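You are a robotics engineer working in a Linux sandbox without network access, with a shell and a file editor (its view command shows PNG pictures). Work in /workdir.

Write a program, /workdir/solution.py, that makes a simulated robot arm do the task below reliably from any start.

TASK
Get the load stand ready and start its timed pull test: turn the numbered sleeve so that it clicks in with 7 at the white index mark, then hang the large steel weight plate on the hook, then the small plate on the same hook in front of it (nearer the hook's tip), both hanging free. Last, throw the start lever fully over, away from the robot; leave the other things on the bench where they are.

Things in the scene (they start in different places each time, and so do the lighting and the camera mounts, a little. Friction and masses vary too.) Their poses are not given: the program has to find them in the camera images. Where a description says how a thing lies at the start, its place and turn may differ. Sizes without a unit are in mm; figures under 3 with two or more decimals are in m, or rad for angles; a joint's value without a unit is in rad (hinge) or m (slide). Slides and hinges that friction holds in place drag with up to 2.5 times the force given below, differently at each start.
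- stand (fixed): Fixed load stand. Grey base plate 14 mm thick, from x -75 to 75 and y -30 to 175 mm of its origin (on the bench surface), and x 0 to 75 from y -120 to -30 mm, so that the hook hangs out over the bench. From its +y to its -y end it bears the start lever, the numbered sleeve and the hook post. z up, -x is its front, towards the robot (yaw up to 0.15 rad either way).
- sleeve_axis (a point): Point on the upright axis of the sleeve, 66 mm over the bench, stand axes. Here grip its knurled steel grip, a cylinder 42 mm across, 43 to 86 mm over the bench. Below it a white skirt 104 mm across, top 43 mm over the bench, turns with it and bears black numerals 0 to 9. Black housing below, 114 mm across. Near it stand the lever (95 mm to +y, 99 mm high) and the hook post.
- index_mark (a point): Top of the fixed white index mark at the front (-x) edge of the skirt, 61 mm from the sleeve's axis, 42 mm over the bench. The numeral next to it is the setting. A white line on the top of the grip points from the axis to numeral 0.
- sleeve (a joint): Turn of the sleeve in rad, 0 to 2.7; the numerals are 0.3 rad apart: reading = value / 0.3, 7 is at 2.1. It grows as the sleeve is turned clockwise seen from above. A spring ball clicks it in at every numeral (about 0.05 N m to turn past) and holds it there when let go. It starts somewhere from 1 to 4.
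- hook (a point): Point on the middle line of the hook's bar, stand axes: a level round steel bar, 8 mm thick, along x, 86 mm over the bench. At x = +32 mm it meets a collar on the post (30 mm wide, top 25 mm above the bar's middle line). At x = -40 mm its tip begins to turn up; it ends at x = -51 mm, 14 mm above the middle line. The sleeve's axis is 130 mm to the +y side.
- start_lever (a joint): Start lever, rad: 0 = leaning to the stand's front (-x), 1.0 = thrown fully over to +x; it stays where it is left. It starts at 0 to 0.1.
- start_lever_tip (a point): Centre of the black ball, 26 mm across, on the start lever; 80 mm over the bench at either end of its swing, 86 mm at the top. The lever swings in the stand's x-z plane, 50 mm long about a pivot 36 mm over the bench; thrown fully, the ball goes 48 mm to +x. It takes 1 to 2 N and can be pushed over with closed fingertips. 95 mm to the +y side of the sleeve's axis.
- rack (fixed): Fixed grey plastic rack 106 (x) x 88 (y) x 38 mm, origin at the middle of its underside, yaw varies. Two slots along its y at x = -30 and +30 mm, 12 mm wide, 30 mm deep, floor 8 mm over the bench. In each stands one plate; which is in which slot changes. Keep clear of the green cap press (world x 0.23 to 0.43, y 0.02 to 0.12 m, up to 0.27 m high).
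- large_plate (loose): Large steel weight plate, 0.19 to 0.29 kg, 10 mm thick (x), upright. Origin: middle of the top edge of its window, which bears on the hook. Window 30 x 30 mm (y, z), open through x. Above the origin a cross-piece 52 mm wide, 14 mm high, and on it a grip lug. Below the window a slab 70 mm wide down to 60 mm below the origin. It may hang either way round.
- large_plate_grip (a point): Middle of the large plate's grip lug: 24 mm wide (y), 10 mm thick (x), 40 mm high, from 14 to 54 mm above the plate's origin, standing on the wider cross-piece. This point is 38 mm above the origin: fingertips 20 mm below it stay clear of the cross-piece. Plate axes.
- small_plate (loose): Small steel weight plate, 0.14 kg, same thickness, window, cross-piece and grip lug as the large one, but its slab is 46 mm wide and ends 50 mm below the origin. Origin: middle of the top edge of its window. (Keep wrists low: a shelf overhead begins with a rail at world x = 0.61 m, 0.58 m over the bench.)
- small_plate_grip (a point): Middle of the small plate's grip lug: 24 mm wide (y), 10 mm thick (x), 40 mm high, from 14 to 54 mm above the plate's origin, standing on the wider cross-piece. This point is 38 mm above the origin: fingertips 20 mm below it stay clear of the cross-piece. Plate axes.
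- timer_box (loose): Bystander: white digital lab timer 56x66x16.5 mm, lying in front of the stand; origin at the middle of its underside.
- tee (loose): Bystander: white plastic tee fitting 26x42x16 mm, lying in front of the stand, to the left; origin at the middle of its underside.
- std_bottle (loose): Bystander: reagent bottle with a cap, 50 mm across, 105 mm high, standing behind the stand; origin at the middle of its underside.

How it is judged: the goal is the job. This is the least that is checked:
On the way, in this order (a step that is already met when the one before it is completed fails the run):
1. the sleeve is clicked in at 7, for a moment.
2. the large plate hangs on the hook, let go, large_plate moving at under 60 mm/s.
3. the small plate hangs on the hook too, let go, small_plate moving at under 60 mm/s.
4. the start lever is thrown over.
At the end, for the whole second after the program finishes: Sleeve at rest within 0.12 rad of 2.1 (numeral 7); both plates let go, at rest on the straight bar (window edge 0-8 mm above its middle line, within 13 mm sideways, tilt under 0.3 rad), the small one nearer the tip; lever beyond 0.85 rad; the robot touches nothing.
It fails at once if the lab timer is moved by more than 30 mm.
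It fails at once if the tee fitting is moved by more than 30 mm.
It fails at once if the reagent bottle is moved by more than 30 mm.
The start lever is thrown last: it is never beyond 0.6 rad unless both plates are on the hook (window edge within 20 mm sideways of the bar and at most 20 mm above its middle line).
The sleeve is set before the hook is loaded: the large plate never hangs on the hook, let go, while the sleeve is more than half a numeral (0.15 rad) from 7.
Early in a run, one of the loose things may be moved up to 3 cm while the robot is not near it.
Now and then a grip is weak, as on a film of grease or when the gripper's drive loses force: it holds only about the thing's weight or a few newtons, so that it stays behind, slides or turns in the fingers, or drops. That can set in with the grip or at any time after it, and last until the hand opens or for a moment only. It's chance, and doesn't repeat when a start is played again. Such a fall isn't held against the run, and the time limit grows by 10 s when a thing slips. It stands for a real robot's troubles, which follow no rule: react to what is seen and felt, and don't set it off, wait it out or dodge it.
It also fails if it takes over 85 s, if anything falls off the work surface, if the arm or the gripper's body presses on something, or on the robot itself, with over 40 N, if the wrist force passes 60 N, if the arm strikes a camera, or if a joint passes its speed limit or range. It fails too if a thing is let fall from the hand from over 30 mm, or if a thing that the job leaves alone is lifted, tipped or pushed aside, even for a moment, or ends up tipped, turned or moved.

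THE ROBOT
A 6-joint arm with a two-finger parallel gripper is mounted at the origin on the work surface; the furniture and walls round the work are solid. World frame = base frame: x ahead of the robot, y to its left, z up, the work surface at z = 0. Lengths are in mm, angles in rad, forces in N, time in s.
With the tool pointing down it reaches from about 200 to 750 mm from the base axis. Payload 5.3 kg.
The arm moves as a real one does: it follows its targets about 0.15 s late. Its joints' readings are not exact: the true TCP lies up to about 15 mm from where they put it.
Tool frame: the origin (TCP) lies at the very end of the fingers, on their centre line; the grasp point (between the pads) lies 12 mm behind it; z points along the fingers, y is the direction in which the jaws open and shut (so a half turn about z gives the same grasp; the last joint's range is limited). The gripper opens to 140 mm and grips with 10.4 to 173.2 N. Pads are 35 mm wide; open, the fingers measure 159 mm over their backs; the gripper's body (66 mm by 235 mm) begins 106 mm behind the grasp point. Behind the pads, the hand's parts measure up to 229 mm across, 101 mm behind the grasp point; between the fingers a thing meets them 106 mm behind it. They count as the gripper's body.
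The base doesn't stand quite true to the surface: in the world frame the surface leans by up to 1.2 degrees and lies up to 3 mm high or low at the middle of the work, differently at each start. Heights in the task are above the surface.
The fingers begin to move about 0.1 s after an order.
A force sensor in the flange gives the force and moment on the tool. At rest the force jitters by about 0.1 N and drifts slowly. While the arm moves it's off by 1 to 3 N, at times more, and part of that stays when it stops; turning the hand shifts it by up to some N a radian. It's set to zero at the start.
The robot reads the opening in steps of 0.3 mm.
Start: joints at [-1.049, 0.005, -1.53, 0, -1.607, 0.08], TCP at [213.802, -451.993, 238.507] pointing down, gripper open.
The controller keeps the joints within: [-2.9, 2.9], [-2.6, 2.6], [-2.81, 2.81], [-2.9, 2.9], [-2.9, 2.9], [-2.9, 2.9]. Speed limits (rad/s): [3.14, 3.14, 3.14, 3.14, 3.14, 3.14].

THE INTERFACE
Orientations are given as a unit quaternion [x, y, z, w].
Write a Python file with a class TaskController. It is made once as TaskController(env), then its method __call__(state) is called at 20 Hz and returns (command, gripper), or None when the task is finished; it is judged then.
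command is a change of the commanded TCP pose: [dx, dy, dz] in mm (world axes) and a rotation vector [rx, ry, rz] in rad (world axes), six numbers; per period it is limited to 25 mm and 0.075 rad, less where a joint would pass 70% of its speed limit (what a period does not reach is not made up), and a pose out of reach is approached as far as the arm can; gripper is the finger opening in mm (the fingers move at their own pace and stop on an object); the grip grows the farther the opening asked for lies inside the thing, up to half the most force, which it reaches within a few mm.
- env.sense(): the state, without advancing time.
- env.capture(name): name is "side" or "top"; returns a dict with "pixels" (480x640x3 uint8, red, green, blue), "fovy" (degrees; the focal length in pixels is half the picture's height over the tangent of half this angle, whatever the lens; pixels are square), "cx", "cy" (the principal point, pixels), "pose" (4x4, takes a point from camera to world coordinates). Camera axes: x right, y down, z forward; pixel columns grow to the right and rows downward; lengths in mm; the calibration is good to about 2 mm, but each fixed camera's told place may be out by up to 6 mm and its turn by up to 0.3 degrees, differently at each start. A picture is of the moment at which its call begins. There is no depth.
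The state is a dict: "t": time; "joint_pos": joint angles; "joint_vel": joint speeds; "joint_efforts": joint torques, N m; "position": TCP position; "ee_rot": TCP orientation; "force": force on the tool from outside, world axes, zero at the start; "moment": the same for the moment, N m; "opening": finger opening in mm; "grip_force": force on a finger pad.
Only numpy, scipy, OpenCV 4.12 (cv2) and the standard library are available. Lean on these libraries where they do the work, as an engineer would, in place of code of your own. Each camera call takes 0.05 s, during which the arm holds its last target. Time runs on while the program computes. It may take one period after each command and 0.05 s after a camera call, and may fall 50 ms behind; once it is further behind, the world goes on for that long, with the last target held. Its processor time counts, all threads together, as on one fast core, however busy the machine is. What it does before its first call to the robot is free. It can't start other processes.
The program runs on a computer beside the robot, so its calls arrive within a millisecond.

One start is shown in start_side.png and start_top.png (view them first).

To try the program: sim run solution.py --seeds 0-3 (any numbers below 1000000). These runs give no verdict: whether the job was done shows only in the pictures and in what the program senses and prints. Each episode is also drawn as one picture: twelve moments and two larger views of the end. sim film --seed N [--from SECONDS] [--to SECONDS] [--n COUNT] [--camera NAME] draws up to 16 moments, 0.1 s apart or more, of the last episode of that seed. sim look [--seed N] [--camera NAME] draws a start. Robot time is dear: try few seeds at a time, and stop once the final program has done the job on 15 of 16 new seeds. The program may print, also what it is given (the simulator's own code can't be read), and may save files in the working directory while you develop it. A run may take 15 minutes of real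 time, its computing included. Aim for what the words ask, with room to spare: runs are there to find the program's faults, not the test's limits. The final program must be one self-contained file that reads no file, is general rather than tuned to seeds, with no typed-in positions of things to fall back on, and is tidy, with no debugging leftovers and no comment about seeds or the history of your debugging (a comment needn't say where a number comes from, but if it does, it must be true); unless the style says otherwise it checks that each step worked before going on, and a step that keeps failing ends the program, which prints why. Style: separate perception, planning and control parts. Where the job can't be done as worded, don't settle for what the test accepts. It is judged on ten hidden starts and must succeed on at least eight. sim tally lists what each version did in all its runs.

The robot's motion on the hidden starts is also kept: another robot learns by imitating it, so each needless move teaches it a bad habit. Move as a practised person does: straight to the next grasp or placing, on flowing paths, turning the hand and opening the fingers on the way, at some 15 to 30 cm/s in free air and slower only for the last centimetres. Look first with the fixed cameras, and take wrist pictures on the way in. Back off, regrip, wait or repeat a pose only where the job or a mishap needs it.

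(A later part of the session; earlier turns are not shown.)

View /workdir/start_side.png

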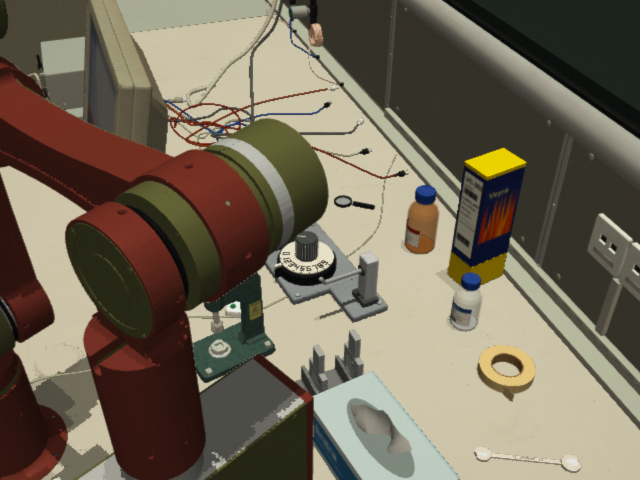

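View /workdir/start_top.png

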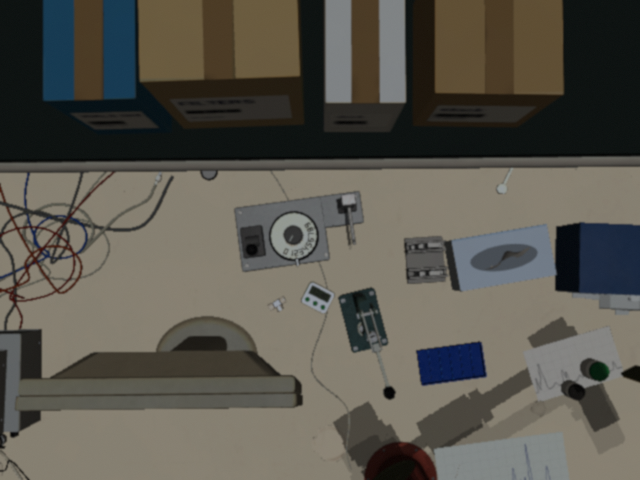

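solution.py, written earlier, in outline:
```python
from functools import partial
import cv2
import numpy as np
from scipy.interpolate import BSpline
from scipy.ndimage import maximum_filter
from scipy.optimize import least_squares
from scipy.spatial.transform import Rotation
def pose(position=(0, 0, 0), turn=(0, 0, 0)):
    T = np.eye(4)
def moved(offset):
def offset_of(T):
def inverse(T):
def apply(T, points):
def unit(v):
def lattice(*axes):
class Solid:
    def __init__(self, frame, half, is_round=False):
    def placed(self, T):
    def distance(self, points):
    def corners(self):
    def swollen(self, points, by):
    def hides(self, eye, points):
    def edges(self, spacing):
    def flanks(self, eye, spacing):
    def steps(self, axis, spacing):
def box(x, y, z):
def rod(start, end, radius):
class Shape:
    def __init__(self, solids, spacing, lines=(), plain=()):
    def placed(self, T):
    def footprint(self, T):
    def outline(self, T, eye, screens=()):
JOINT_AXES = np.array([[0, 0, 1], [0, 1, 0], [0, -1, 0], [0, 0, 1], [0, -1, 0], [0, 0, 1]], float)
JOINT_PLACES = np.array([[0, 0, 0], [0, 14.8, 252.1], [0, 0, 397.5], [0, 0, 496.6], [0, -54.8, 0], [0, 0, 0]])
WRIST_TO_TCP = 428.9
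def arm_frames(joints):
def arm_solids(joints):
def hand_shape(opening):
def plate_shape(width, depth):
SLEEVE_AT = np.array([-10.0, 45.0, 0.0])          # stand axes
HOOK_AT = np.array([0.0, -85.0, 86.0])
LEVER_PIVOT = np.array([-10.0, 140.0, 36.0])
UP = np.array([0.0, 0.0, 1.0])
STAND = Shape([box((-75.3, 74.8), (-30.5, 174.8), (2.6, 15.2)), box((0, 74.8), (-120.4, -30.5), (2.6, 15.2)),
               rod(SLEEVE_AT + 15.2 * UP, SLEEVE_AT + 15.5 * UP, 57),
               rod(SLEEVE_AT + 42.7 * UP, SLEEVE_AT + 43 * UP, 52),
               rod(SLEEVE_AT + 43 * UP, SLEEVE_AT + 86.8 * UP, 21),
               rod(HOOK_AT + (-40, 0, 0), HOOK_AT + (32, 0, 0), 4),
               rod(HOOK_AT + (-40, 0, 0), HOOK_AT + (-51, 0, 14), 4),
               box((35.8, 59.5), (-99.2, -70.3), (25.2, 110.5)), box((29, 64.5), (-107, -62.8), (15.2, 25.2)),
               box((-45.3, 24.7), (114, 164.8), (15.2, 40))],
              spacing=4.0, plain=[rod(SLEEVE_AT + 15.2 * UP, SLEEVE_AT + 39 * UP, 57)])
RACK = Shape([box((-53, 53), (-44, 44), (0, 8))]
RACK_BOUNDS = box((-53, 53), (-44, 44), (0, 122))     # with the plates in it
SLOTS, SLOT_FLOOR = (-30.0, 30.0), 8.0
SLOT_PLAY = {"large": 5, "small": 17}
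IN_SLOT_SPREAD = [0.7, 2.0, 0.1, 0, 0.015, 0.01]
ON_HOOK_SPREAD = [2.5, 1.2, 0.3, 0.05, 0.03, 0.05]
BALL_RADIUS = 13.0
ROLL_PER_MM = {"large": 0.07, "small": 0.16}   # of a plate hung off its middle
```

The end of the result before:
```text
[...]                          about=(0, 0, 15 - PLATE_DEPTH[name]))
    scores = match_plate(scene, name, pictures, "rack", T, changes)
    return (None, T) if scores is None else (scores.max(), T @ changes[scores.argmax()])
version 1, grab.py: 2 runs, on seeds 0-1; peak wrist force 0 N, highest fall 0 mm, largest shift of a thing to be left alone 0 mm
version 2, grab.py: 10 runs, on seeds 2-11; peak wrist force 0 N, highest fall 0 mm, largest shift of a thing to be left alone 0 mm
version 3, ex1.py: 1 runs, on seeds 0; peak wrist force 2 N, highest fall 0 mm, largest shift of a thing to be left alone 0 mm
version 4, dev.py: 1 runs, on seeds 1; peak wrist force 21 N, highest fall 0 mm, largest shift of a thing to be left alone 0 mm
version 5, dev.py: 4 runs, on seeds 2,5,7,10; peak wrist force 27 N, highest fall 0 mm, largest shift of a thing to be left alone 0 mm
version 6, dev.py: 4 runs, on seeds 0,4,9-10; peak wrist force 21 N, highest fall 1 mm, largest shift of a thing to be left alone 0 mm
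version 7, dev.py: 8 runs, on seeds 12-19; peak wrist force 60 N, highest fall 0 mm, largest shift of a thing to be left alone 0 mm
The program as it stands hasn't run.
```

```bash
cd /workdir && ls pics data | head -100; cat util.py tl.py; sim look --seed 13 --camera top; sim --help
```

View /workdir/start_side.png

```text
data:
ex1.pkl
g00.pkl
g01.pkl
g02.pkl
g03.pkl
g04.pkl
g05.pkl
g06.pkl
g07.pkl
g08.pkl
g09.pkl
g10.pkl
g11.pkl
r26494_539.pkl
r26569_609.pkl
r26573_606.pkl
r26575_607.pkl
r26581_604.pkl
r26905_896.pkl
r26910_894.pkl
r26918_898.pkl
r26936_900.pkl
r27113_69.pkl
r27115_68.pkl
r27147_100.pkl
r27148_108.pkl
r27150_71.pkl
r27167_116.pkl
r27186_127.pkl

pics:
a.png
b.png
c.png
film_13_0.png
film_14_1.png
film_18_10.png
film_18_2.png
film_18_5.png
film_18_7.png
film_22_0.png
film_22_10.png
film_22_4.png
film_22_9.png
film_30_12.png
film_30_13.png
film_30_14.png
film_30_15.png
film_30_16.png
film_30_17.png
film_30_18.png
film_30_19.png
look_1.png
part_0_2.png
part_1_13.png
sides.png
tops.png
import numpy as np, pickle, cv2
def load(k): return pickle.load(open('/workdir/data/g%02d.pkl'%k,'rb'))
def save(n,im): cv2.imwrite('/workdir/pics/'+n+'.png',im[...,::-1] if im.ndim==3 else im)
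def grid(ims,c):
    ims=list(ims)
    while len(ims)%c: ims.append(ims[0]*0)
    return np.vstack([np.hstack(ims[i:i+c]) for i in range(0,len(ims),c)])
def proj(c,P):
    P=np.asarray(P,float);T=c['pose'];q=(P-T[:3,3])@T[:3,:3];f=240/np.tan(np.radians(c['fovy'])/2)
    return np.stack([c['cx']+f*q[...,0]/q[...,2],c['cy']+f*q[...,1]/q[...,2]],-1)
def back(c,uv,z):
    T=c['pose'];f=240/np.tan(np.radians(c['fovy'])/2)
    d=T[:3,:3]@np.array([(uv[0]-c['cx'])/f,(uv[1]-c['cy'])/f,1]);return T[:3,3]+d*(z-T[2,3])/d[2]
def zoom(im,x,y,w,h,s,g=0.65,ticks=True):
    o=cv2.resize(im[y:y+h,x:x+w],None,fx=s,fy=s,interpolation=cv2.INTER_CUBIC)
    o=np.ascontiguousarray(np.clip(255*(o/255.)**g,0,255).astype(np.uint8))
    if ticks:
        for u in range((x+9)//10*10,x+w,10):
            for v in range((y+9)//10*10,y+h,10):
                cv2.circle(o,(int((u-x+.5)*s),int((v-y+.5)*s)),1,(0,255,255),-1)
            if u%20==0: cv2.putText(o,str(u),(int((u-x+.5)*s)-12,12),0,.4,(0,0,255),1)
        for v in range((y+19)//20*20,y+h,20): cv2.putText(o,str(v),(0,int((v-y+.5)*s)+4),0,.4,(0,0,255),1)
    return o
def tri(obs):
    A=0;b=0
    for c,uv in obs:
        o=c['pose'][:3,3];d=back(c,uv,0)-o;d/=np.linalg.norm(d);M=np.eye(3)-np.outer(d,d);A=A+M;b=b+M@o
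    return np.linalg.solve(A,b)
import sys
from util import *
from solution import *
np.set_printoptions(precision=1,suppress=True,linewidth=190,formatter={'float':lambda v:'%6.1f'%v})
L=pickle.load(open('data/%s.pkl'%sys.argv[1],'rb'))
sc=Scene();sc.x,sc.cov,sc.mounts=L['final'];S=inverse(sc.on_bench('stand'))
for a,b in zip(sys.argv[2::2],sys.argv[3::2]):
  for k in L['ticks']:
    if float(a)<=k['t']<=float(b): print('%.2f'%k['t'],'aim',apply(S,k['aim'][:3])-HOOK_AT,'true',apply(S,k['true'][:3,3])-HOOK_AT,'lag',k['sent'][:3,3]-k['position'],'F',k['F'],'Mz %.3f'%k['moment'][2],'g %.1f %.1f %.1f'%(k['cmd'],k['opening'],k['grip_force']),'cpu %.0f'%(k['cpu']*1e3))
  print()
picture: /workdir/pics/look_2.png
usage: sim [-h] {run,look,film,tally} ...

positional arguments:
  {run,look,film,tally}

options:
  -h, --help            show this help message and exit
```

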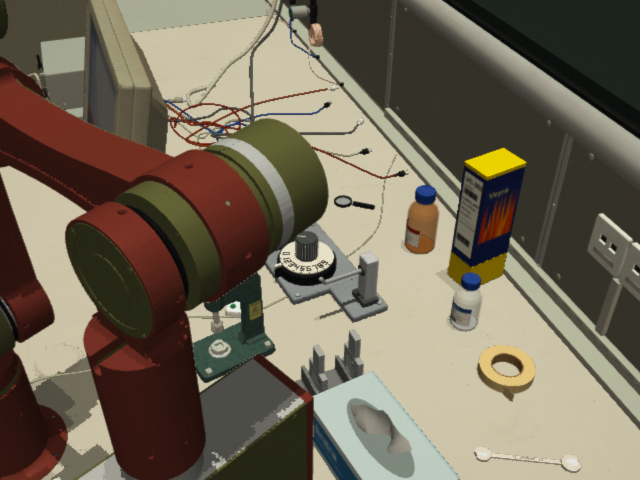

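View /workdir/pics/look_2.png

View /workdir/pics/part_1_13.png

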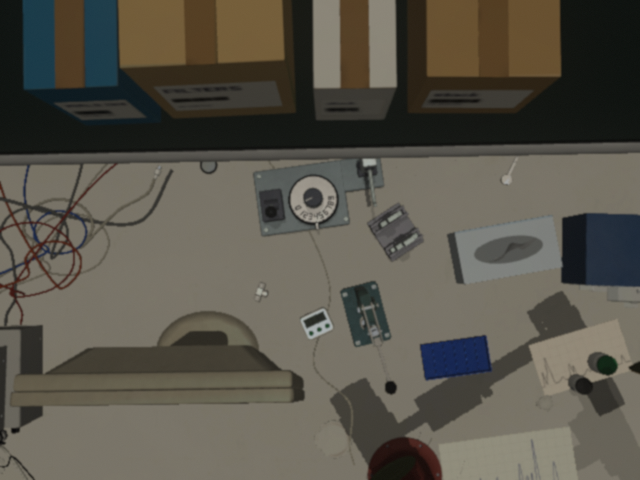

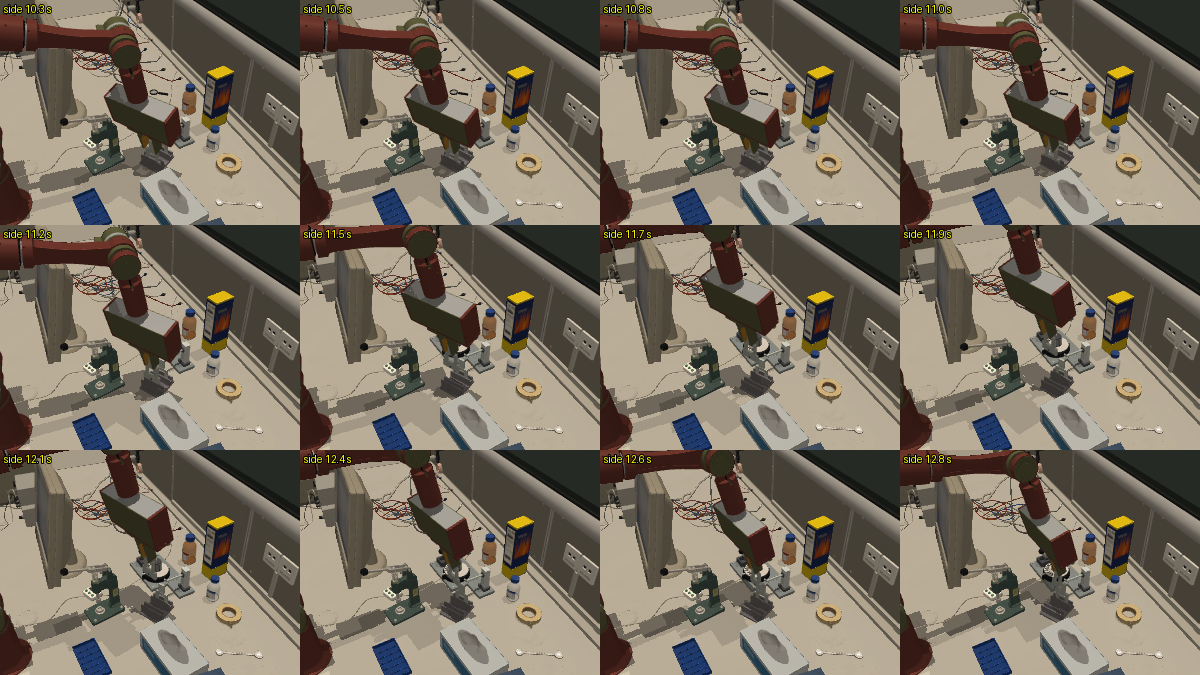

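```bash
cd /workdir && mkdir -p looks && time (for s in 13 $(seq 100 159); do p=$(sim look --seed $s --camera top | awk '{print $2}'); mv $p looks/top_$s.png; done); cat t5.py
```

```text
from util import *
from solution import *
import time
np.set_printoptions(precision=2,suppress=True,linewidth=170)
for k in range(12):
    d=load(k);t0=time.time()
    top=Picture('top',d['top'],d['st']);side=Picture('side',d['side'],d['st'])
    sc=Scene();s,T=find_fixture(sc,top,STAND,.2,[CAP_PRESS]);sc.put("stand", "bench", T, [8, 8, 0, 0, 0, 0.04]);q=sc.observe('stand',top)
    s2,T2=find_fixture(sc, top, LOADED_RACK, 0.6, [CAP_PRESS, *STAND.placed(sc.on_bench("stand"))[:2]]);sc.put("rack", "bench", T2, [5, 5, 0, 0, 0, 0.05]);sc.observe('stand',side);t1=time.time()
    m=survey_rack(sc,[top,side]);print(k,np.array([s,q,s2,t1-t0]),offset_of(T)[[0,1,5]]-offset_of(sc.on_bench('stand'))[[0,1,5]],offset_of(T2)[[0,1,5]]-offset_of(sc.on_bench('rack'))[[0,1,5]],round(m,3),sc.mounts['large'][1][:2,3],sc.mounts['small'][1][:2,3],offset_of(sc.on_bench('rack'))[[0,1,5]])

real	2m2.111s
user	0m1.795s
sys	0m0.488s
```

```bash
cd /workdir && cat > t9.py <<'E'
from util import *
from solution import *
import glob
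np.set_printoptions(precision=2,suppress=True,linewidth=170)
d=load(0)
ps=np.array([load(k)['top']['pose'] for k in range(12)]);print(ps[:,:3,3].std(0), ps[:,:3,:3].std(0).max())
ims=[];lay=[]
for f in sorted(glob.glob('looks/top_*.png'),key=lambda s:int(s[10:-4])):
    c=dict(d['top']);c['pixels']=cv2.imread(f)[...,::-1].copy()
    top=Picture('top',c,d['st'])
    sc=Scene();s,T=find_fixture(sc,top,STAND,.2,[CAP_PRESS]);sc.put("stand", "bench", T, [8, 8, 0, 0, 0, 0.04]);q=sc.observe('stand',top)
    s2,T2=find_fixture(sc, top, LOADED_RACK, 0.8, [CAP_PRESS, *STAND.placed(sc.on_bench("stand"))[:2]]);sc.put("rack", "bench", T2, [5, 5, 0, 0, 0, 0.05])
    S=sc.on_bench('stand');rel=offset_of(inverse(S@pose(HOOK_AT))@T2)[[0,1,5]]
    lay.append((S,T2))
    print(f[10:-4],np.array([s,q,s2]),offset_of(S)[[0,1,5]],offset_of(T2)[[0,1,5]],'rel',rel)
    im=c['pixels'].copy()
    for n in('stand','rack'):
        Tc,p,a=sc.in_view(n,top)
        for u in top.project(apply(Tc,p))[::3]: im[int(round(u[1])),int(round(u[0]))]=(0,255,0)
    im=im[130:290,150:490].copy();cv2.putText(im,f[10:-4],(2,14),0,.5,(255,255,0),1);ims.append(im)
save('a',grid(ims[:30],5));save('b',grid(ims[30:],5));pickle.dump(lay,open('data/lay.pkl','wb'))
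E
python3 t9.py
```

```text
[17.19 12.71 13.54] 0.01806443114717
13 [1.01 0.65 0.79] [667.04 158.36   0.14] [577.87  10.21   0.5 ] rel [-109.08  -49.18    0.36]
100 [1.13 0.5  0.91] [548.26 294.87  -0.04] [543.1   86.17   0.  ] rel [   2.47 -123.75    0.04]
101 [1.14 0.57 0.83] [616.46 193.23   0.  ] [489.54  -0.03   0.3 ] rel [-127.52 -107.87    0.3 ]
102 [1.11 0.49 0.83] [581.05 181.29   0.02] [533.98 -45.57   0.15] rel [ -51.41 -140.91    0.13]
103 [0.85 0.62 0.78] [524.01 214.62   0.11] [515.45 -38.84   0.1 ] rel [ -35.35 -166.12   -0.01]
104 [1.06 0.57 0.83] [579.88 292.8    0.03] [541.06 -14.62   0.15] rel [ -49.45 -220.89    0.12]
105 [1.15 0.61 0.82] [553.85 243.81  -0.02] [515.64 -64.16  -0.2 ] rel [ -31.29 -223.75   -0.18]
106 [0.88 0.55 0.66] [569.88 261.62   0.1 ] [585.11 -40.75   0.45] rel [ -14.45 -217.4     0.35]
107 [1.1  0.52 0.86] [550.8  300.61  -0.06] [540.94 -27.02   0.15] rel [   9.09 -242.65    0.21]
108 [1.09 0.58 0.91] [599.62 271.42  -0.04] [552.39  58.62   0.55] rel [ -37.72 -129.69    0.59]
109 [1.19 0.65 0.79] [633.4  168.12  -0.07] [462.84  -7.86   0.3 ] rel [-158.23 -102.14    0.37]
110 [1.02 0.6  0.81] [526.2  206.78  -0.09] [503.96 -47.92  -0.15] rel [  -0.22 -170.66   -0.06]
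111 [1.03 0.68 0.65] [527.16 248.27   0.07] [515.84 -72.15   0.3 ] rel [ -33.51 -233.86    0.23]
112 [1.12 0.68 0.82] [541.48 179.26  -0.05] [503.93 -61.86  -0.2 ] rel [ -25.54 -157.68   -0.15]
113 [1.09 0.57 0.7 ] [641.47 143.46   0.08] [522.47 -46.75   0.2 ] rel [-134.06  -94.91    0.12]
114 [0.97 0.61 0.86] [665.17 214.9    0.05] [626.54 -13.29   0.1 ] rel [ -49.85 -141.      0.05]
115 [1.18 0.6  0.97] [573.77 287.3    0.06] [577.86  42.24   0.3 ] rel [ -10.51 -159.87    0.24]
116 [0.99 0.65 0.83] [646.94 225.03   0.11] [554.79  40.12   0.05] rel [-111.73  -88.78   -0.06]
117 [0.72 0.5  0.43] [611.51 177.1   -0.07] [709.99 225.08   0.  ] rel [ 94.89 139.72   0.07]
118 [0.98 0.59 0.84] [580.84 299.05  -0.04] [540.73  83.78   0.7 ] rel [ -30.39 -131.85    0.74]
119 [1.11 0.6  0.92] [641.61 163.79  -0.09] [550.17  32.8    0.  ] rel [-78.74 -54.     0.09]
120 [0.95 0.63 0.81] [693.49 119.88   0.05] [568.76   7.51   0.2 ] rel [-130.44  -20.7     0.15]
121 [1.03 0.52 0.75] [632.92 190.    -0.08] [517.65 -32.58   0.05] rel [ -96.48 -146.35    0.13]
122 [1.16 0.64 0.9 ] [570.02 237.94   0.  ] [600.93  14.73   0.7 ] rel [  30.58 -138.25    0.7 ]
123 [0.85 0.62 0.73] [639.47 105.29   0.12] [536.54 -50.41  -0.3 ] rel [-121.01  -57.1    -0.42]
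124 [1.06 0.6  0.82] [561.12 252.22   0.14] [494.53  19.27   0.3 ] rel [ -98.08 -136.55    0.16]
125 [1.13 0.64 0.8 ] [590.44 235.61  -0.17] [517.74  19.19   0.25] rel [ -35.81 -140.48    0.42]
126 [1.13 0.64 0.81] [641.02 147.3    0.06] [511.24 -38.1    0.05] rel [-140.69  -92.27   -0.01]
127 [1.09 0.66 0.79] [595.84 301.22  -0.  ] [513.22  -1.53  -0.15] rel [ -81.23 -218.12   -0.15]
128 [1.14 0.63 0.93] [574.18 261.64  -0.  ] [517.92  28.58   0.6 ] rel [ -55.21 -148.31    0.6 ]
129 [1.09 0.56 0.89] [583.22 223.74   0.09] [561.77  28.68  -0.15] rel [ -39.11 -107.29   -0.24]
130 [1.14 0.58 0.8 ] [578.22 255.31  -0.  ] [527.01  56.14   0.5 ] rel [ -50.23 -114.41    0.5 ]
131 [1.05 0.53 0.9 ] [653.57 183.11  -0.12] [603.81 -27.78   0.1 ] rel [ -23.3  -130.43    0.22]
132 [0.7  0.52 0.67] [595.83 333.72   0.08] [582.56  92.95   0.45] rel [ -31.84 -154.03    0.37]
133 [0.74 0.58 0.77] [552.93 302.28   0.16] [496.68  42.07  -0.15] rel [ -96.35 -163.17   -0.31]
134 [0.83 0.66 0.82] [585.53 198.51   0.15] [506.44  15.09  -0.05] rel [-106.12  -84.23   -0.2 ]
135 [1.03 0.56 0.93] [629.49 287.58   0.12] [557.01  65.22   0.35] rel [ -99.5  -126.65    0.23]
136 [1.12 0.59 0.86] [594.79 239.89   0.07] [552.5   11.57   0.15] rel [ -58.49 -139.72    0.08]
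137 [1.15 0.64 0.74] [667.27 122.     0.04] [536.57 -56.75   0.15] rel [-136.95  -89.01    0.11]
138 [1.09 0.62 0.78] [546.03 324.84  -0.1 ] [517.8    7.42   0.2 ] rel [   3.41 -233.66    0.3 ]
139 [1.12 0.66 0.85] [573.2  212.72  -0.12] [568.71   9.68  -0.1 ] rel [  20.84 -117.03    0.02]
140 [0.92 0.67 0.84] [563.89 242.35  -0.15] [492.63   3.39   0.45] rel [ -35.65 -161.8     0.6 ]
141 [0.83 0.58 0.82] [554.41 323.59  -0.02] [522.4   63.13   0.4 ] rel [ -26.44 -176.08    0.42]
142 [1.11 0.64 0.98] [530.46 270.39   0.13] [614.71  37.69  -0.3 ] rel [  53.94 -156.54   -0.43]
143 [1.08 0.58 0.88] [606.15 313.21   0.12] [519.86  42.03   0.45] rel [-118.09 -173.91    0.33]
144 [1.1  0.59 0.73] [611.35 215.51  -0.11] [508.7  -38.66   0.2 ] rel [ -74.87 -178.69    0.31]
145 [1.17 0.6  0.89] [562.96 191.13  -0.05] [538.77 -29.9   -0.05] rel [ -12.06 -137.02    0.  ]
146 [1.01 0.43 0.71] [541.73 222.76  -0.02] [494.56 -25.12  -0.15] rel [ -41.18 -163.94   -0.13]
147 [1.13 0.64 0.93] [618.   239.99   0.04] [577.97  30.64  -0.1 ] rel [ -47.71 -122.73   -0.14]
148 [1.09 0.53 0.9 ] [612.58 253.6    0.04] [568.67  30.48  -0.25] rel [ -53.48 -136.01   -0.29]
149 [1.08 0.6  0.85] [594.65 236.98   0.12] [513.19 -45.58  -0.1 ] rel [-113.58 -186.25   -0.22]
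150 [1.14 0.65 0.96] [589.43 153.03  -0.1 ] [617.5  -45.92   0.  ] rel [  47.29 -110.27    0.1 ]
151 [1.   0.64 0.5 ] [547.11 227.38   0.06] [524.86 -33.8    0.3 ] rel [ -36.89 -174.52    0.24]
152 [1.15 0.66 0.96] [583.07 292.33  -0.11] [575.4   93.03   0.1 ] rel [  14.92 -113.88    0.21]
153 [1.07 0.62 0.78] [568.29 297.78   0.1 ] [526.9   86.19   0.2 ] rel [ -61.66 -121.6     0.1 ]
154 [0.93 0.62 0.86] [562.9  322.93  -0.03] [538.58  35.04   0.  ] rel [ -15.08 -203.52    0.03]
155 [0.93 0.67 0.84] [673.75 190.18   0.01] [619.4   -8.35   0.4 ] rel [ -56.96 -112.8     0.39]
156 [0.98 0.53 0.83] [523.06 298.96  -0.12] [508.5  -57.63   0.  ] rel [  26.52 -270.9     0.12]
157 [1.09 0.58 0.83] [552.85 236.94   0.02] [534.19 -36.29  -0.25] rel [ -24.98 -187.73   -0.27]
158 [1.14 0.67 0.81] [559.84 140.68   0.03] [482.93 -22.78   0.1 ] rel [-81.8  -76.06   0.07]
159 [1.14 0.66 0.82] [537.43 208.34  -0.04] [533.83  -2.11   0.15] rel [   5.24 -125.41    0.19]
```

View /workdir/pics/a.png

View /workdir/pics/b.png

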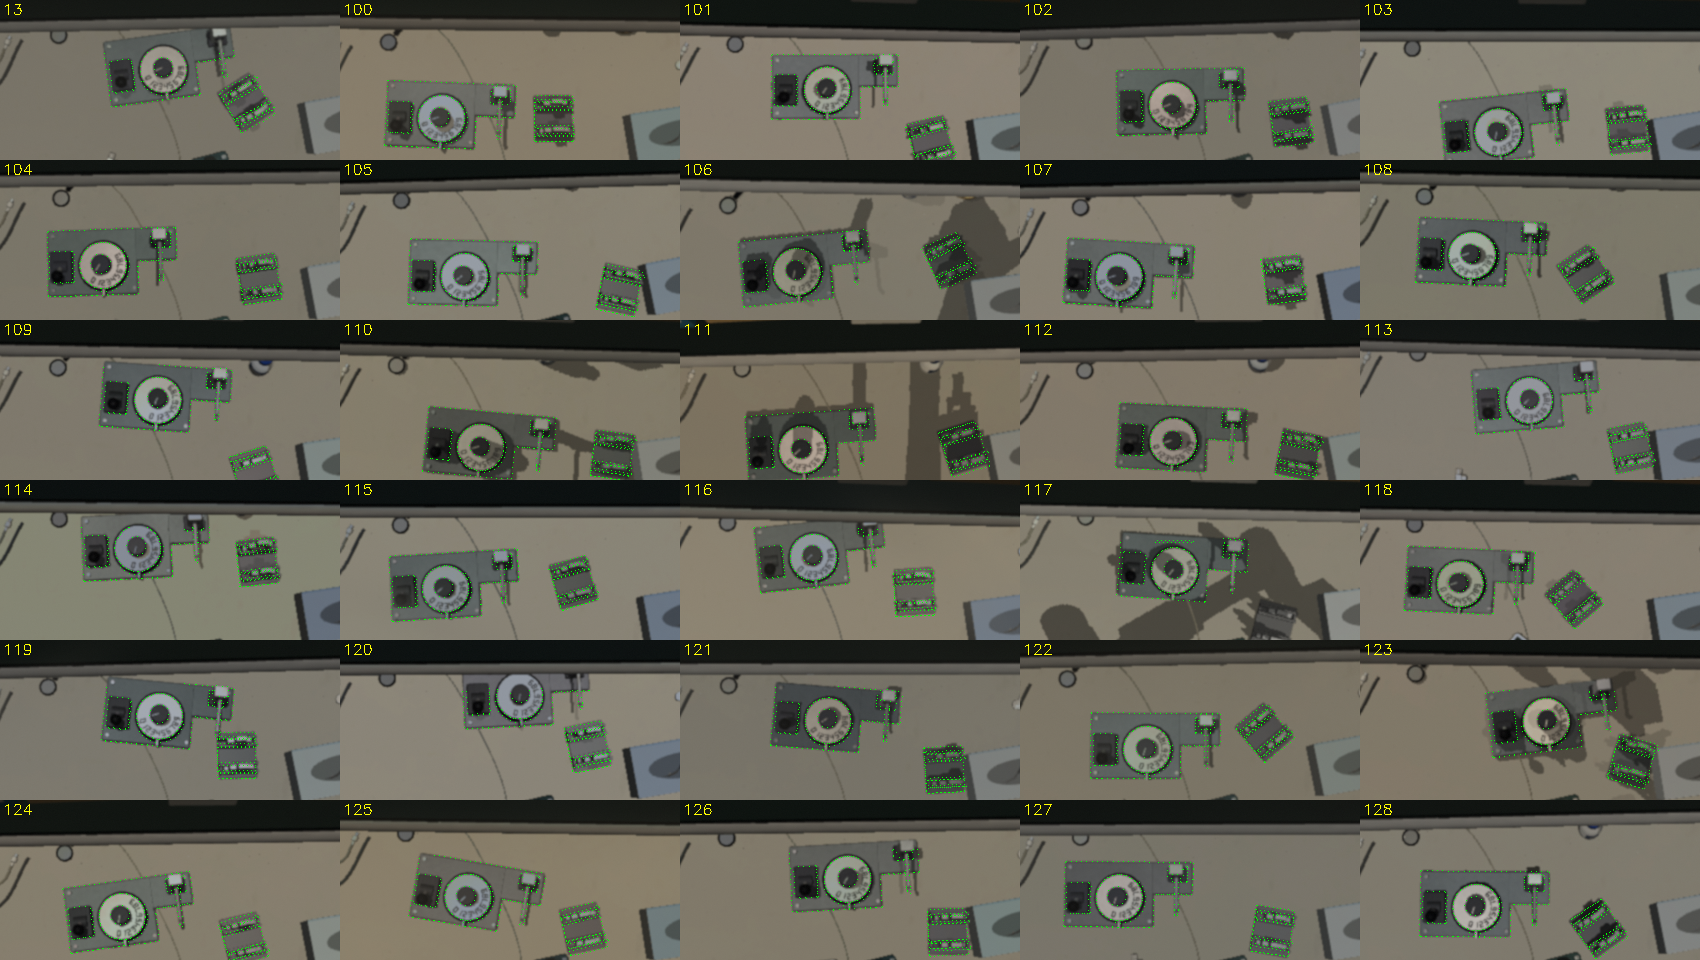

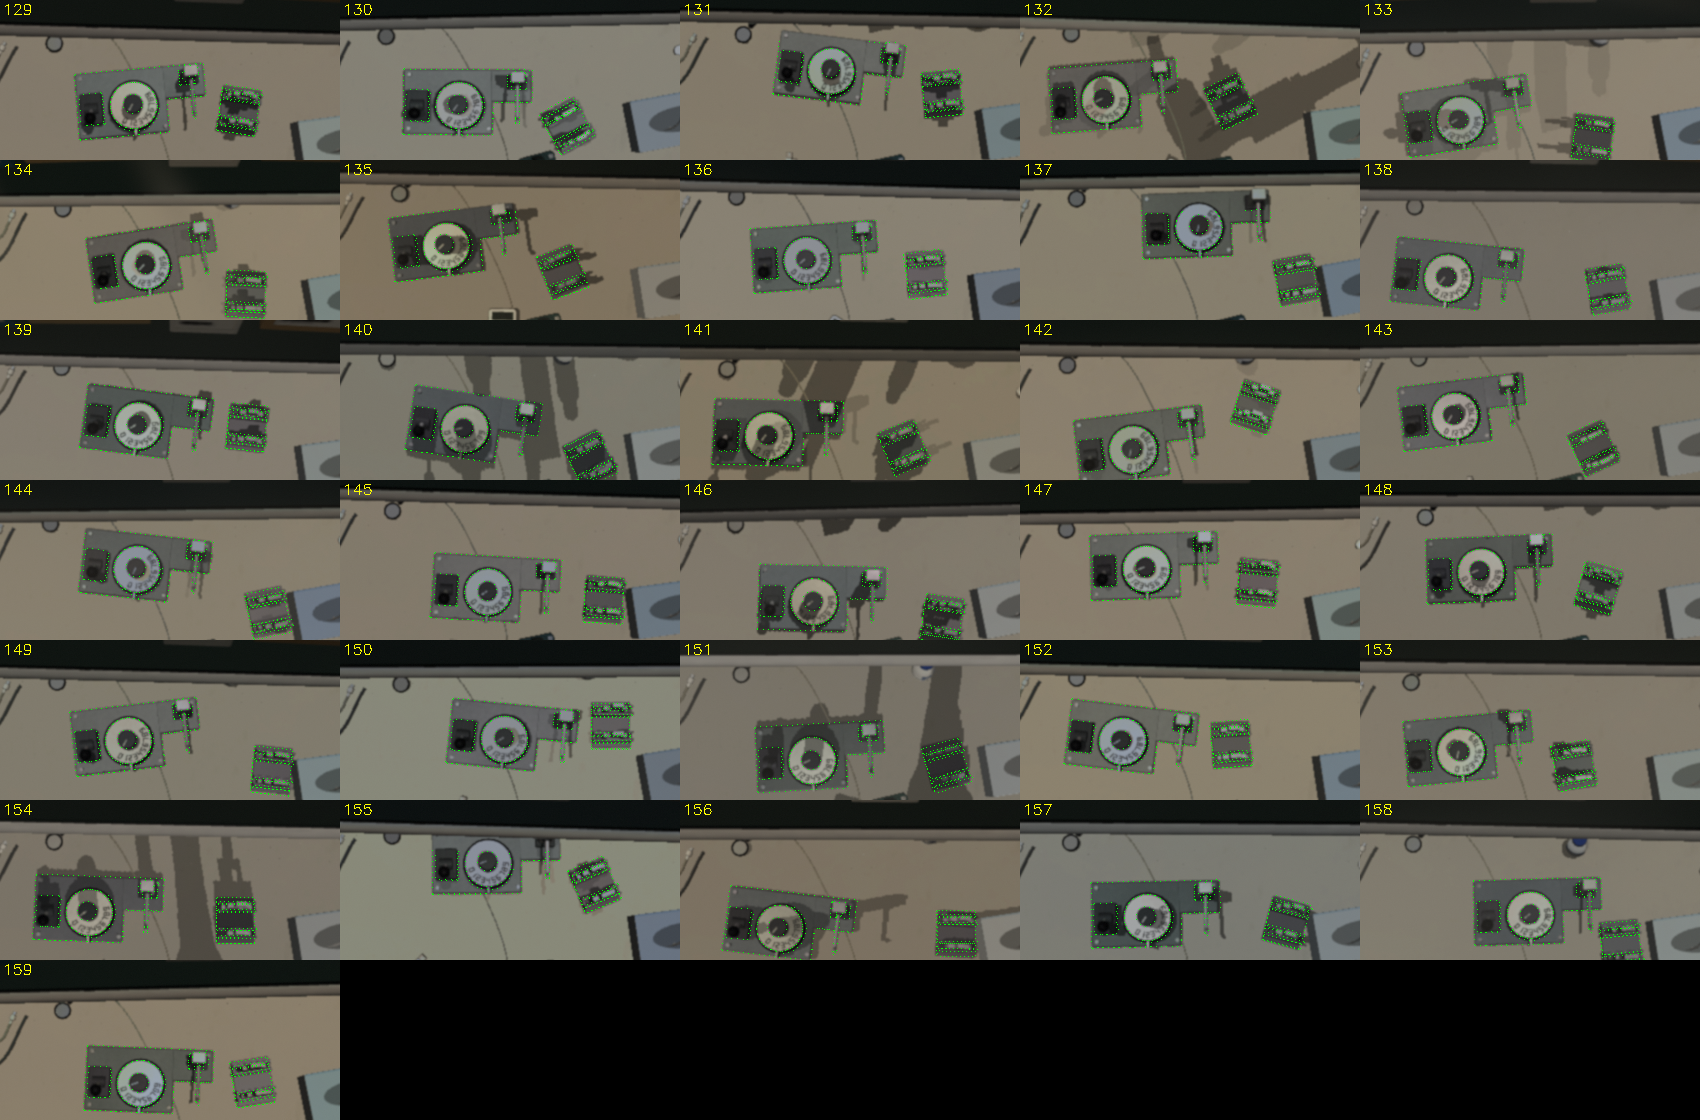

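```bash
cd /workdir && cat > t10.py <<'E'
import sys,glob
from util import *
from solution import *
np.set_printoptions(precision=1,suppress=True,linewidth=220,formatter={'float':lambda v:'%5.1f'%v})
for f in sys.argv[1:]:
    L=pickle.load(open(f,'rb'))
    sc=Scene();sc.x,sc.cov,sc.mounts=L['final'];S=inverse(sc.on_bench('stand'))
    print(f,offset_of(sc.on_bench('stand'))[[0,1]])
    for tag,t in L['notes']:
        if tag=='seat':
            ks=[k for k in L['ticks'] if t-2.0<=k['t']<=t+0.2][::2]
            P=np.array([apply(S,k['true'][:3,3])-HOOK_AT for k in ks]);A=np.array([apply(S,k['aim'][:3])-HOOK_AT for k in ks])
            print('  x',P[:,0]);print('  y',P[:,1]);print(' ay',A[:,1]);print('  z',P[:,2]-20);print(' Fz',np.array([k['F'][2] for k in ks]));print()
E
python3 t10.py data/r271*.pkl
```

```text
data/r27113_69.pkl [654.8 185.6]
  x [-76.5 -70.4 -67.8 -62.5 -55.0 -48.3 -42.2 -36.4 -30.9 -25.4 -20.2 -15.0 -10.1  -5.5  -1.2   2.7   5.9   8.5  10.7  12.6  14.1  14.7]
  y [-12.3  -4.3  -2.7  -1.7  -0.5   0.6   1.5   1.8   1.1   0.2  -0.5  -1.1  -1.1  -0.6  -0.4  -0.3  -0.2  -0.2  -0.1  -0.1  -0.1  -0.0]
 ay [ -0.1  -0.1  -0.1  -0.1  -0.1  -0.1  -0.1  -0.1  -0.1  -0.1  -0.1  -0.1  -0.1  -0.1  -0.1  -0.1  -0.1  -0.1  -0.1  -0.1  -0.1  -0.1]
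  z [ 51.0  37.0  27.7  23.1  22.6  22.4  21.8  21.2  20.3  19.4  18.4  17.4  16.3  14.9  13.4  11.8  10.0   8.3   6.8   5.5   5.2   5.4]
 Fz [ -1.1  -0.3  -1.3  -0.6  -0.2  -0.6   0.1   0.3   0.0  -0.7   0.0   0.2  -0.7  -0.6   0.2   0.3  -0.4  -0.7  -0.2  -0.1   8.3   2.0]

  x [-111.0 -110.2 -108.5 -106.0 -101.8 -91.1 -84.7 -72.6 -63.7 -56.5 -50.2 -44.6 -40.1 -36.2 -32.6 -29.3 -26.6 -24.2 -22.2 -20.7 -20.2]
  y [-87.2 -87.1 -85.9 -79.7 -67.3 -31.0 -16.3  -4.9  -2.7  -1.7  -0.8  -0.0   0.7   1.4   2.0   2.1   1.5   0.8   0.3   0.0   0.0]
 ay [-87.0 -81.7 -69.4 -50.3 -14.9  -1.8  -0.1  -0.1  -0.1  -0.1  -0.1  -0.0  -0.0  -0.0  -0.0  -0.0  -0.0  -0.0  -0.0   0.1   0.1]
  z [-13.6   0.5  12.9  21.2  26.4  30.0  28.9  28.0  27.0  25.5  24.0  21.9  18.8  15.5  12.8  10.6   8.8   7.3   6.0   5.7   5.8]
 Fz [ -2.1   1.5   1.2  -0.2  -0.2   1.0  -0.5  -0.2  -0.4  -0.7  -0.0  -0.2   0.7   0.5   0.1  -0.1  -0.2   0.4   0.3  10.3   1.2]

data/r27115_68.pkl [531.9 309.0]
  x [-74.0 -71.2 -69.2 -64.2 -56.4 -49.0 -42.3 -36.8 -31.7 -26.5 -21.4 -16.4 -11.5  -6.8  -2.4   1.7   5.0   7.7  10.0  12.0  13.3  13.7]
  y [ -9.4  -2.8  -1.5  -1.6  -1.0  -1.1  -1.5  -1.2  -0.8  -0.7  -0.5  -0.4  -0.4  -0.3  -0.3  -0.3  -0.3  -0.3  -0.3  -0.3  -0.1   0.1]
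 ay [ -0.1  -0.1  -0.1  -0.1  -0.1  -0.1  -0.1  -0.1  -0.1  -0.1  -0.1  -0.1  -0.1  -0.1  -0.1  -0.1  -0.1  -0.1  -0.1  -0.1  -0.3  -0.3]
  z [ 44.8  29.3  23.0  20.2  21.1  21.9  22.0  21.4  20.5  19.5  18.4  17.4  16.2  14.9  13.5  12.0  10.3   8.6   7.0   5.7   5.3   5.3]
 Fz [ -1.0  -0.6  -1.2  -0.4  -0.1  -0.1   0.6   0.4   1.1   0.2  -0.5  -0.4  -0.3   0.1  -0.1   0.6   0.3   0.3  -0.5   0.1  11.1   3.2]

  x [-66.5 -69.7 -72.2 -73.4 -73.8 -73.5 -72.7 -70.1 -67.8 -61.4 -53.7 -46.7 -41.4 -37.7 -34.1 -30.9 -28.0 -25.7 -23.6 -22.2 -21.5 -21.2]
  y [-59.8 -46.6 -36.6 -28.5 -21.3 -12.0  -6.7  -1.7  -1.6  -1.6  -1.2  -1.4  -1.4  -0.9  -0.8  -0.6  -0.5  -0.4  -0.4  -0.3  -0.2   0.1]
 ay [-35.0 -27.5 -20.7 -14.5  -6.3  -1.8  -0.1  -0.1  -0.1  -0.1  -0.1  -0.1  -0.1  -0.1  -0.1  -0.1  -0.1  -0.1  -0.1  -0.3  -0.3  -0.3]
  z [139.9 125.5 107.7  91.2  76.0  54.8  41.2  27.5  21.4  20.3  21.2  21.1  19.2  16.1  13.2  10.8   8.9   7.3   5.9   5.0   5.1   5.0]
 Fz [  1.1   0.2  -0.6  -0.6  -0.2  -0.9   0.5   1.5  -1.7   1.1   0.1   1.2   0.1  -0.0   0.4  -0.5  -0.2   0.4   0.9  12.1   9.2   0.2]

data/r27147_100.pkl [533.2 286.9]
  x [-74.5 -71.1 -68.7 -64.9 -57.6 -50.1 -43.3 -37.0 -31.9 -26.9 -21.9 -16.8 -11.9  -7.2  -2.7   1.4   4.9   7.7  10.1  12.1  13.5  14.0]
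  y [ -6.3  -2.1  -0.4  -1.5  -1.1  -1.0  -1.2  -1.6  -1.1  -0.8  -0.6  -0.5  -0.4  -0.3  -0.3  -0.3  -0.3  -0.3  -0.3  -0.3  -0.3   0.1]
 ay [ -0.2  -0.1  -0.1  -0.1  -0.1  -0.1  -0.1  -0.1  -0.1  -0.1  -0.1  -0.1  -0.1  -0.1  -0.1  -0.1  -0.1  -0.1  -0.1  -0.1  -0.3  -0.3]
  z [ 51.2  32.2  25.6  20.8  21.0  21.9  22.2  21.9  21.0  20.0  18.9  17.9  16.7  15.4  14.1  12.6  10.8   9.0   7.5   6.2   5.5   5.7]
 Fz [ -0.3  -2.2   0.0  -1.2  -0.1   0.3  -0.2   0.7  -0.0   0.4   0.6   0.0   0.6   0.4  -0.4   1.2   0.7   0.9   1.0   0.4   8.6   3.3]

  x [-68.3 -71.6 -73.4 -74.0 -73.6 -72.7 -71.7 -68.6 -65.6 -58.7 -51.2 -44.7 -39.7 -36.2 -32.7 -29.7 -27.0 -24.7 -22.8 -21.3 -20.5 -20.3]
  y [-48.6 -37.9 -29.6 -22.9 -14.2  -9.0  -4.8  -1.1  -1.7  -1.4  -1.2  -1.3  -1.4  -1.0  -0.7  -0.6  -0.5  -0.4  -0.3  -0.3  -0.1   0.1]
 ay [-27.1 -21.0 -15.4  -9.2  -3.9  -0.7  -0.0  -0.0  -0.0  -0.0  -0.0  -0.0  -0.0  -0.0  -0.0  -0.0  -0.0  -0.0  -0.0  -0.3  -0.3  -0.3]
  z [136.2 123.7 107.4  91.1  67.9  52.9  38.7  26.4  20.9  20.7  21.4  20.8  18.5  15.4  12.6  10.3   8.5   7.0   5.7   4.8   4.8   4.8]
 Fz [  0.8   0.6  -0.6  -0.7  -0.6  -0.2  -1.3   0.7  -0.9  -0.4   1.5   0.8   0.9   1.4   0.6   0.2   0.9   1.1   0.2   8.5   6.3  -0.0]

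data/r27148_108.pkl [589.2 176.1]
  x [-77.2 -74.2 -70.6 -65.9 -58.4 -51.4 -45.0 -39.0 -33.3 -27.8 -22.5 -17.4 -12.6  -7.9  -3.4   0.8   4.3   7.1   9.5  11.6  13.1  13.6]
  y [-20.8 -10.4  -3.5  -2.0   0.3   0.8   0.4  -0.3  -0.9  -1.4  -1.7  -1.5  -0.9  -0.7  -0.6  -0.5  -0.4  -0.4  -0.4  -0.4  -0.3  -0.3]
 ay [ -1.5  -0.0  -0.0  -0.0  -0.0  -0.0  -0.0  -0.0  -0.0  -0.0  -0.0  -0.0  -0.0  -0.0  -0.0  -0.0  -0.0  -0.0  -0.0  -0.0  -0.4  -0.4]
  z [ 48.6  38.6  25.3  21.4  21.5  22.0  21.9  21.5  20.8  20.0  19.0  18.0  16.7  15.4  14.1  12.6  10.8   9.0   7.5   6.1   5.6   5.7]
 Fz [  1.1  -0.8  -1.5  -0.7  -0.8   0.5   0.6   0.6   0.6   0.2   0.6   0.9   0.7  -0.2   1.2   0.1   0.4   0.0  -0.8  -0.0   9.7   2.9]

  x [-79.6 -79.3 -79.8 -80.8 -82.4 -82.8 -80.1 -73.4 -66.6 -59.5 -53.4 -47.6 -42.6 -38.4 -34.6 -31.2 -28.3 -25.8 -23.7 -22.2 -21.7]
  y [-142.6 -138.5 -126.6 -108.7 -75.3 -52.3 -23.2  -7.0  -3.2  -1.2   0.6   1.0   0.5  -0.1  -0.7  -1.0  -1.3  -1.3  -1.4  -1.3  -1.3]
 ay [-130.0 -111.4 -88.0 -51.1 -29.2  -6.0  -0.1  -0.1  -0.1  -0.1  -0.1  -0.1  -0.1  -0.1  -0.1  -0.1  -0.1  -0.1  -0.1  -1.4  -1.4]
  z [  6.8  16.5  22.4  25.4  26.6  27.8  28.1  26.3  24.9  24.0  23.4  22.2  19.9  16.8  13.8  11.4   9.4   7.8   6.4   5.9   6.0]
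 Fz [  0.2   0.6   0.6  -0.0  -1.0  -0.6   1.2  -0.4  -0.8  -0.2   0.2   0.9   1.4   0.5   1.0   1.0   0.3  -0.1   0.2  11.5   1.1]

data/r27150_71.pkl [546.8 242.5]
  x [-74.6 -70.6 -68.7 -63.9 -56.4 -49.4 -43.0 -37.0 -31.4 -26.0 -20.8 -15.7 -10.7  -5.9  -1.7   2.2   5.7   8.3  10.6  12.7  13.9  14.3]
  y [ -8.7  -3.1  -2.4  -1.2  -0.4  -0.4  -0.7  -1.0  -1.2  -1.4  -1.4  -1.4  -1.5  -1.4  -1.0  -0.7  -0.6  -0.6  -0.6  -0.6  -0.4  -0.3]
 ay [ -0.2  -0.1  -0.1  -0.1  -0.2  -0.2  -0.2  -0.2  -0.2  -0.2  -0.2  -0.2  -0.2  -0.2  -0.2  -0.2  -0.2  -0.2  -0.2  -0.2  -0.5  -0.5]
  z [ 47.4  30.3  23.2  20.6  21.3  21.8  21.8  21.3  20.5  19.7  18.7  17.7  16.5  15.3  13.8  12.3  10.5   8.8   7.2   5.9   5.4   5.4]
 Fz [ -0.8  -1.4  -2.1   1.1   1.5   0.9   0.9   1.8   1.7   1.5   1.8   1.1   1.6   2.1   1.4   1.6   1.5   1.1   1.9   2.4  14.5   3.7]

  x [-59.8 -69.6 -76.7 -78.1 -78.3 -76.9 -74.5 -70.2 -68.0 -61.3 -53.8 -47.2 -41.8 -37.4 -33.5 -30.1 -27.2 -24.7 -23.0 -21.5 -20.9 -20.5]
  y [-51.7 -43.9 -35.9 -27.3 -20.3 -11.7  -6.6  -2.4  -1.9  -0.7  -0.2  -0.4  -0.7  -1.1  -1.3  -1.4  -1.4  -1.4  -0.8  -0.5  -0.4  -0.3]
 ay [-35.2 -25.9 -19.0 -13.2  -5.6  -1.6   0.1   0.1   0.1   0.1   0.1   0.1   0.1   0.1   0.1   0.1   0.1   0.1   0.1  -0.5  -0.5  -0.5]
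  z [120.1 116.6 105.5  91.8  77.1  54.9  41.2  27.0  21.0  20.5  21.3  21.0  19.2  16.4  13.6  11.2   9.3   7.7   6.1   5.1   5.1   5.0]
 Fz [  0.9   0.6  -0.4  -0.4   0.7  -0.3  -0.2   0.5  -1.1  -0.1   0.2   1.1   1.8   1.4   1.0   1.1   0.1  -0.3   0.8  11.0  10.5   0.8]

data/r27167_116.pkl [504.7 320.5]
  x [-71.2 -73.5 -73.3 -72.2 -71.0 -67.8 -60.6 -53.4 -46.7 -40.5 -34.8 -29.3 -24.0 -18.8 -13.8  -8.9  -4.3  -0.2   3.5   6.2   7.4   7.7]
  y [-41.3 -24.8 -16.5  -5.8  -3.8  -2.4  -0.8  -0.2  -0.1  -0.4  -0.5  -0.6  -0.7  -0.7  -0.7  -0.8  -0.7  -0.8  -0.8  -0.8  -0.7  -0.5]
 ay [-18.7  -8.0  -0.8  -0.1  -0.1  -0.1  -0.1  -0.1  -0.1  -0.1  -0.1  -0.1  -0.1  -0.1  -0.1  -0.1  -0.1  -0.1  -0.1  -0.8  -0.8  -0.8]
  z [ 80.0  61.3  48.5  31.8  24.5  20.7  21.0  21.6  21.6  21.2  20.5  19.6  18.7  17.7  16.5  15.3  14.0  12.6  10.9   9.5   9.4   9.3]
 Fz [  0.2  -0.0  -0.2  -1.4   0.0  -0.3   0.1   0.6  -0.8  -0.5   0.9   0.2   0.7  -0.3  -0.5  -0.2   0.7   0.8   0.3  12.4  11.3   2.2]

  x [  2.6   3.0   1.1  -4.1 -13.0 -22.7 -32.5 -42.7 -50.0 -55.6 -60.2 -65.7 -68.6 -69.4 -66.9 -60.2 -53.1 -48.1 -44.1 -40.5 -39.7]
  y [-223.3 -205.6 -185.3 -164.3 -143.7 -123.4 -103.3 -84.9 -67.9 -53.0 -39.7 -21.8 -11.5  -4.5  -2.8  -0.7   0.3   0.1   0.1   0.1   0.5]
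 ay [-181.5 -160.4 -139.2 -119.8 -99.7 -80.0 -62.9 -48.2 -35.4 -23.8  -8.7  -1.6  -0.1  -0.0  -0.0  -0.0  -0.0  -0.0  -0.0   0.0   0.0]
  z [ 53.9  64.8  75.4  84.2  89.8  93.9  95.6  90.0  81.4  72.9  63.3  47.3  36.4  25.4  21.6  21.4  21.4  19.9  16.5  14.3  13.9]
 Fz [  1.0   0.8   0.2   0.8  -0.3   0.1   0.4   0.4  -0.3  -1.1   0.7   0.7  -0.7  -0.7  -0.4   1.5   0.8   1.9   0.5   5.7   3.1]

  x [-48.1 -44.1 -40.5 -39.7 -39.7 -39.9 -43.7 -50.4 -57.9 -64.5 -69.9 -72.7 -72.7 -68.7 -63.2 -58.0 -52.4 -47.9 -46.0 -44.3 -42.6 -42.1]
  y [  0.1   0.1   0.1   0.5   0.5   0.4  -0.3  -1.1  -1.9  -2.2  -1.1  -0.6  -0.5   1.7   2.7   2.3   2.0   1.5   0.2  -0.8  -1.1  -1.4]
 ay [ -0.0  -0.0   0.0   0.0   0.0   0.0   0.0   0.0   0.0   0.0   0.0  -0.0  -0.0  -0.0  -0.0  -0.0  -0.0  -0.0  -0.0  -0.8  -0.8  -0.8]
  z [ 19.9  16.5  14.3  13.9  13.9  14.1  14.9  15.2  15.3  15.6  15.8  16.0  16.0  18.9  21.8  23.2  23.1  21.2  17.8  14.8  14.5  14.6]
 Fz [  1.9   0.5   5.7   3.1   3.2   2.5   3.6   1.7   0.3   1.3   0.6  -0.1  -1.2   0.5   0.6  -0.1   0.4   1.0   1.2  18.4  16.1  11.1]

  x [-47.9 -46.0 -44.3 -42.6 -42.1 -42.2 -42.7 -47.3 -54.5 -61.5 -67.7 -71.6 -71.6 -69.2 -63.0 -58.1 -52.8 -47.6 -45.4 -43.5 -41.5 -41.1]
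  y [  1.5   0.2  -0.8  -1.1  -1.4  -1.3  -1.6  -3.0  -4.0  -4.2  -3.0  -1.7  -1.6   0.1   3.3   3.7   3.4   1.7  -0.4  -1.8  -2.5  -2.9]
 ay [ -0.0  -0.0  -0.8  -0.8  -0.8  -0.8  -0.8  -0.8  -0.8  -0.8  -0.8  -0.5  -0.3  -0.1  -0.0  -0.0  -0.0  -0.0  -0.0  -1.8  -1.8  -1.8]
  z [ 21.2  17.8  14.8  14.5  14.6  14.6  14.8  14.9  14.7  14.3  14.8  15.6  15.8  18.1  21.8  23.5  23.4  21.3  17.8  14.7  14.5  14.4]
 Fz [  1.0   1.2  18.4  16.1  11.1  12.2   5.5   6.7   1.4   0.6   0.2   0.3   0.4   0.5   1.6   0.6   1.2   0.8   0.6  18.4  13.1   6.8]

  x [-47.6 -45.4 -43.5 -41.5 -41.1 -41.1 -41.8 -46.7 -53.3 -60.9 -67.3 -71.7 -71.7 -68.9 -63.0 -58.2 -52.9 -48.2 -45.6 -43.6 -41.5 -41.2]
  y [  1.7  -0.4  -1.8  -2.5  -2.9  -2.9  -3.2  -4.8  -5.7  -4.9  -3.7  -2.6  -2.5  -0.4   2.8   3.1   2.9   2.3  -0.1  -1.6  -2.4  -2.7]
 ay [ -0.0  -0.0  -1.8  -1.8  -1.8  -1.8  -1.8  -1.8  -1.8  -1.8  -1.7  -1.1  -0.6  -0.2  -0.0  -0.0  -0.0  -0.0  -0.0  -1.6  -1.6  -1.6]
  z [ 21.3  17.8  14.7  14.5  14.4  14.4  14.6  14.9  14.8  14.4  14.8  15.5  15.7  18.3  21.7  23.4  23.3  21.3  17.8  14.8  14.5  14.4]
 Fz [  0.8   0.6  18.4  13.1   6.8   7.1   5.6   6.3  -0.1  -0.2   0.6   0.0   0.1   0.3   0.2   0.7   0.5   0.9   1.5  16.9  12.1   6.9]

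data/r27186_127.pkl [581.2 225.6]
  x [-74.4 -70.6 -68.5 -61.9 -54.5 -47.7 -41.3 -35.5 -29.8 -24.3 -19.0 -13.9  -9.4  -4.9  -0.6   3.2   6.3   8.9  11.1  13.0  14.3  14.8]
  y [-12.1  -3.8  -2.9  -0.5   0.3   0.1  -0.4  -1.0  -1.4  -1.7  -1.9  -1.9  -1.2  -0.9  -0.8  -0.7  -0.6  -0.6  -0.6  -0.6  -0.5  -0.4]
 ay [ -0.2  -0.3  -0.3  -0.3  -0.3  -0.3  -0.3  -0.3  -0.3  -0.3  -0.3  -0.3  -0.3  -0.3  -0.3  -0.3  -0.3  -0.3  -0.3  -0.3  -0.6  -0.6]
  z [ 45.2  29.8  22.5  21.4  21.9  22.1  21.8  21.1  20.3  19.5  18.5  17.4  16.1  14.8  13.4  11.7   9.9   8.3   6.8   5.6   5.0   5.1]
 Fz [ -1.0   0.3  -1.0   1.7   0.4   1.4   1.2   1.4   0.4   0.6   2.2  -0.2   1.3   0.8   0.5   0.8   1.4   1.3   1.0   0.9  10.5   4.4]

  x [-39.9 -43.9 -48.0 -60.7 -68.5 -75.9 -72.4 -66.7 -60.7 -54.9 -48.5 -43.1 -38.7 -34.7 -31.1 -28.0 -25.5 -23.3 -21.5 -20.3 -19.9]
  y [-131.8 -120.8 -102.6 -71.6 -49.6 -22.2  -6.4  -3.1  -0.5   0.8   1.1   0.7   0.2  -0.2  -0.4  -0.5  -0.6  -0.5  -0.5  -0.5  -0.3]
 ay [-106.3 -85.2 -51.3 -29.4  -5.9   0.0   0.0   0.0   0.1   0.1   0.1   0.1   0.1   0.1   0.1   0.1   0.1   0.1   0.1  -0.5  -0.5]
  z [ 16.3  22.8  28.6  30.6  30.1  28.4  27.2  25.8  24.6  23.6  22.3  20.0  16.9  14.0  11.5   9.5   7.8   6.4   5.2   5.0   5.0]
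 Fz [  0.8  -0.3   1.2  -1.0  -0.0  -0.0   1.0  -0.0  -0.5   0.8   0.7   0.8   0.4   0.7   0.1   0.3   0.1   0.3   2.6  12.8   1.4]
```

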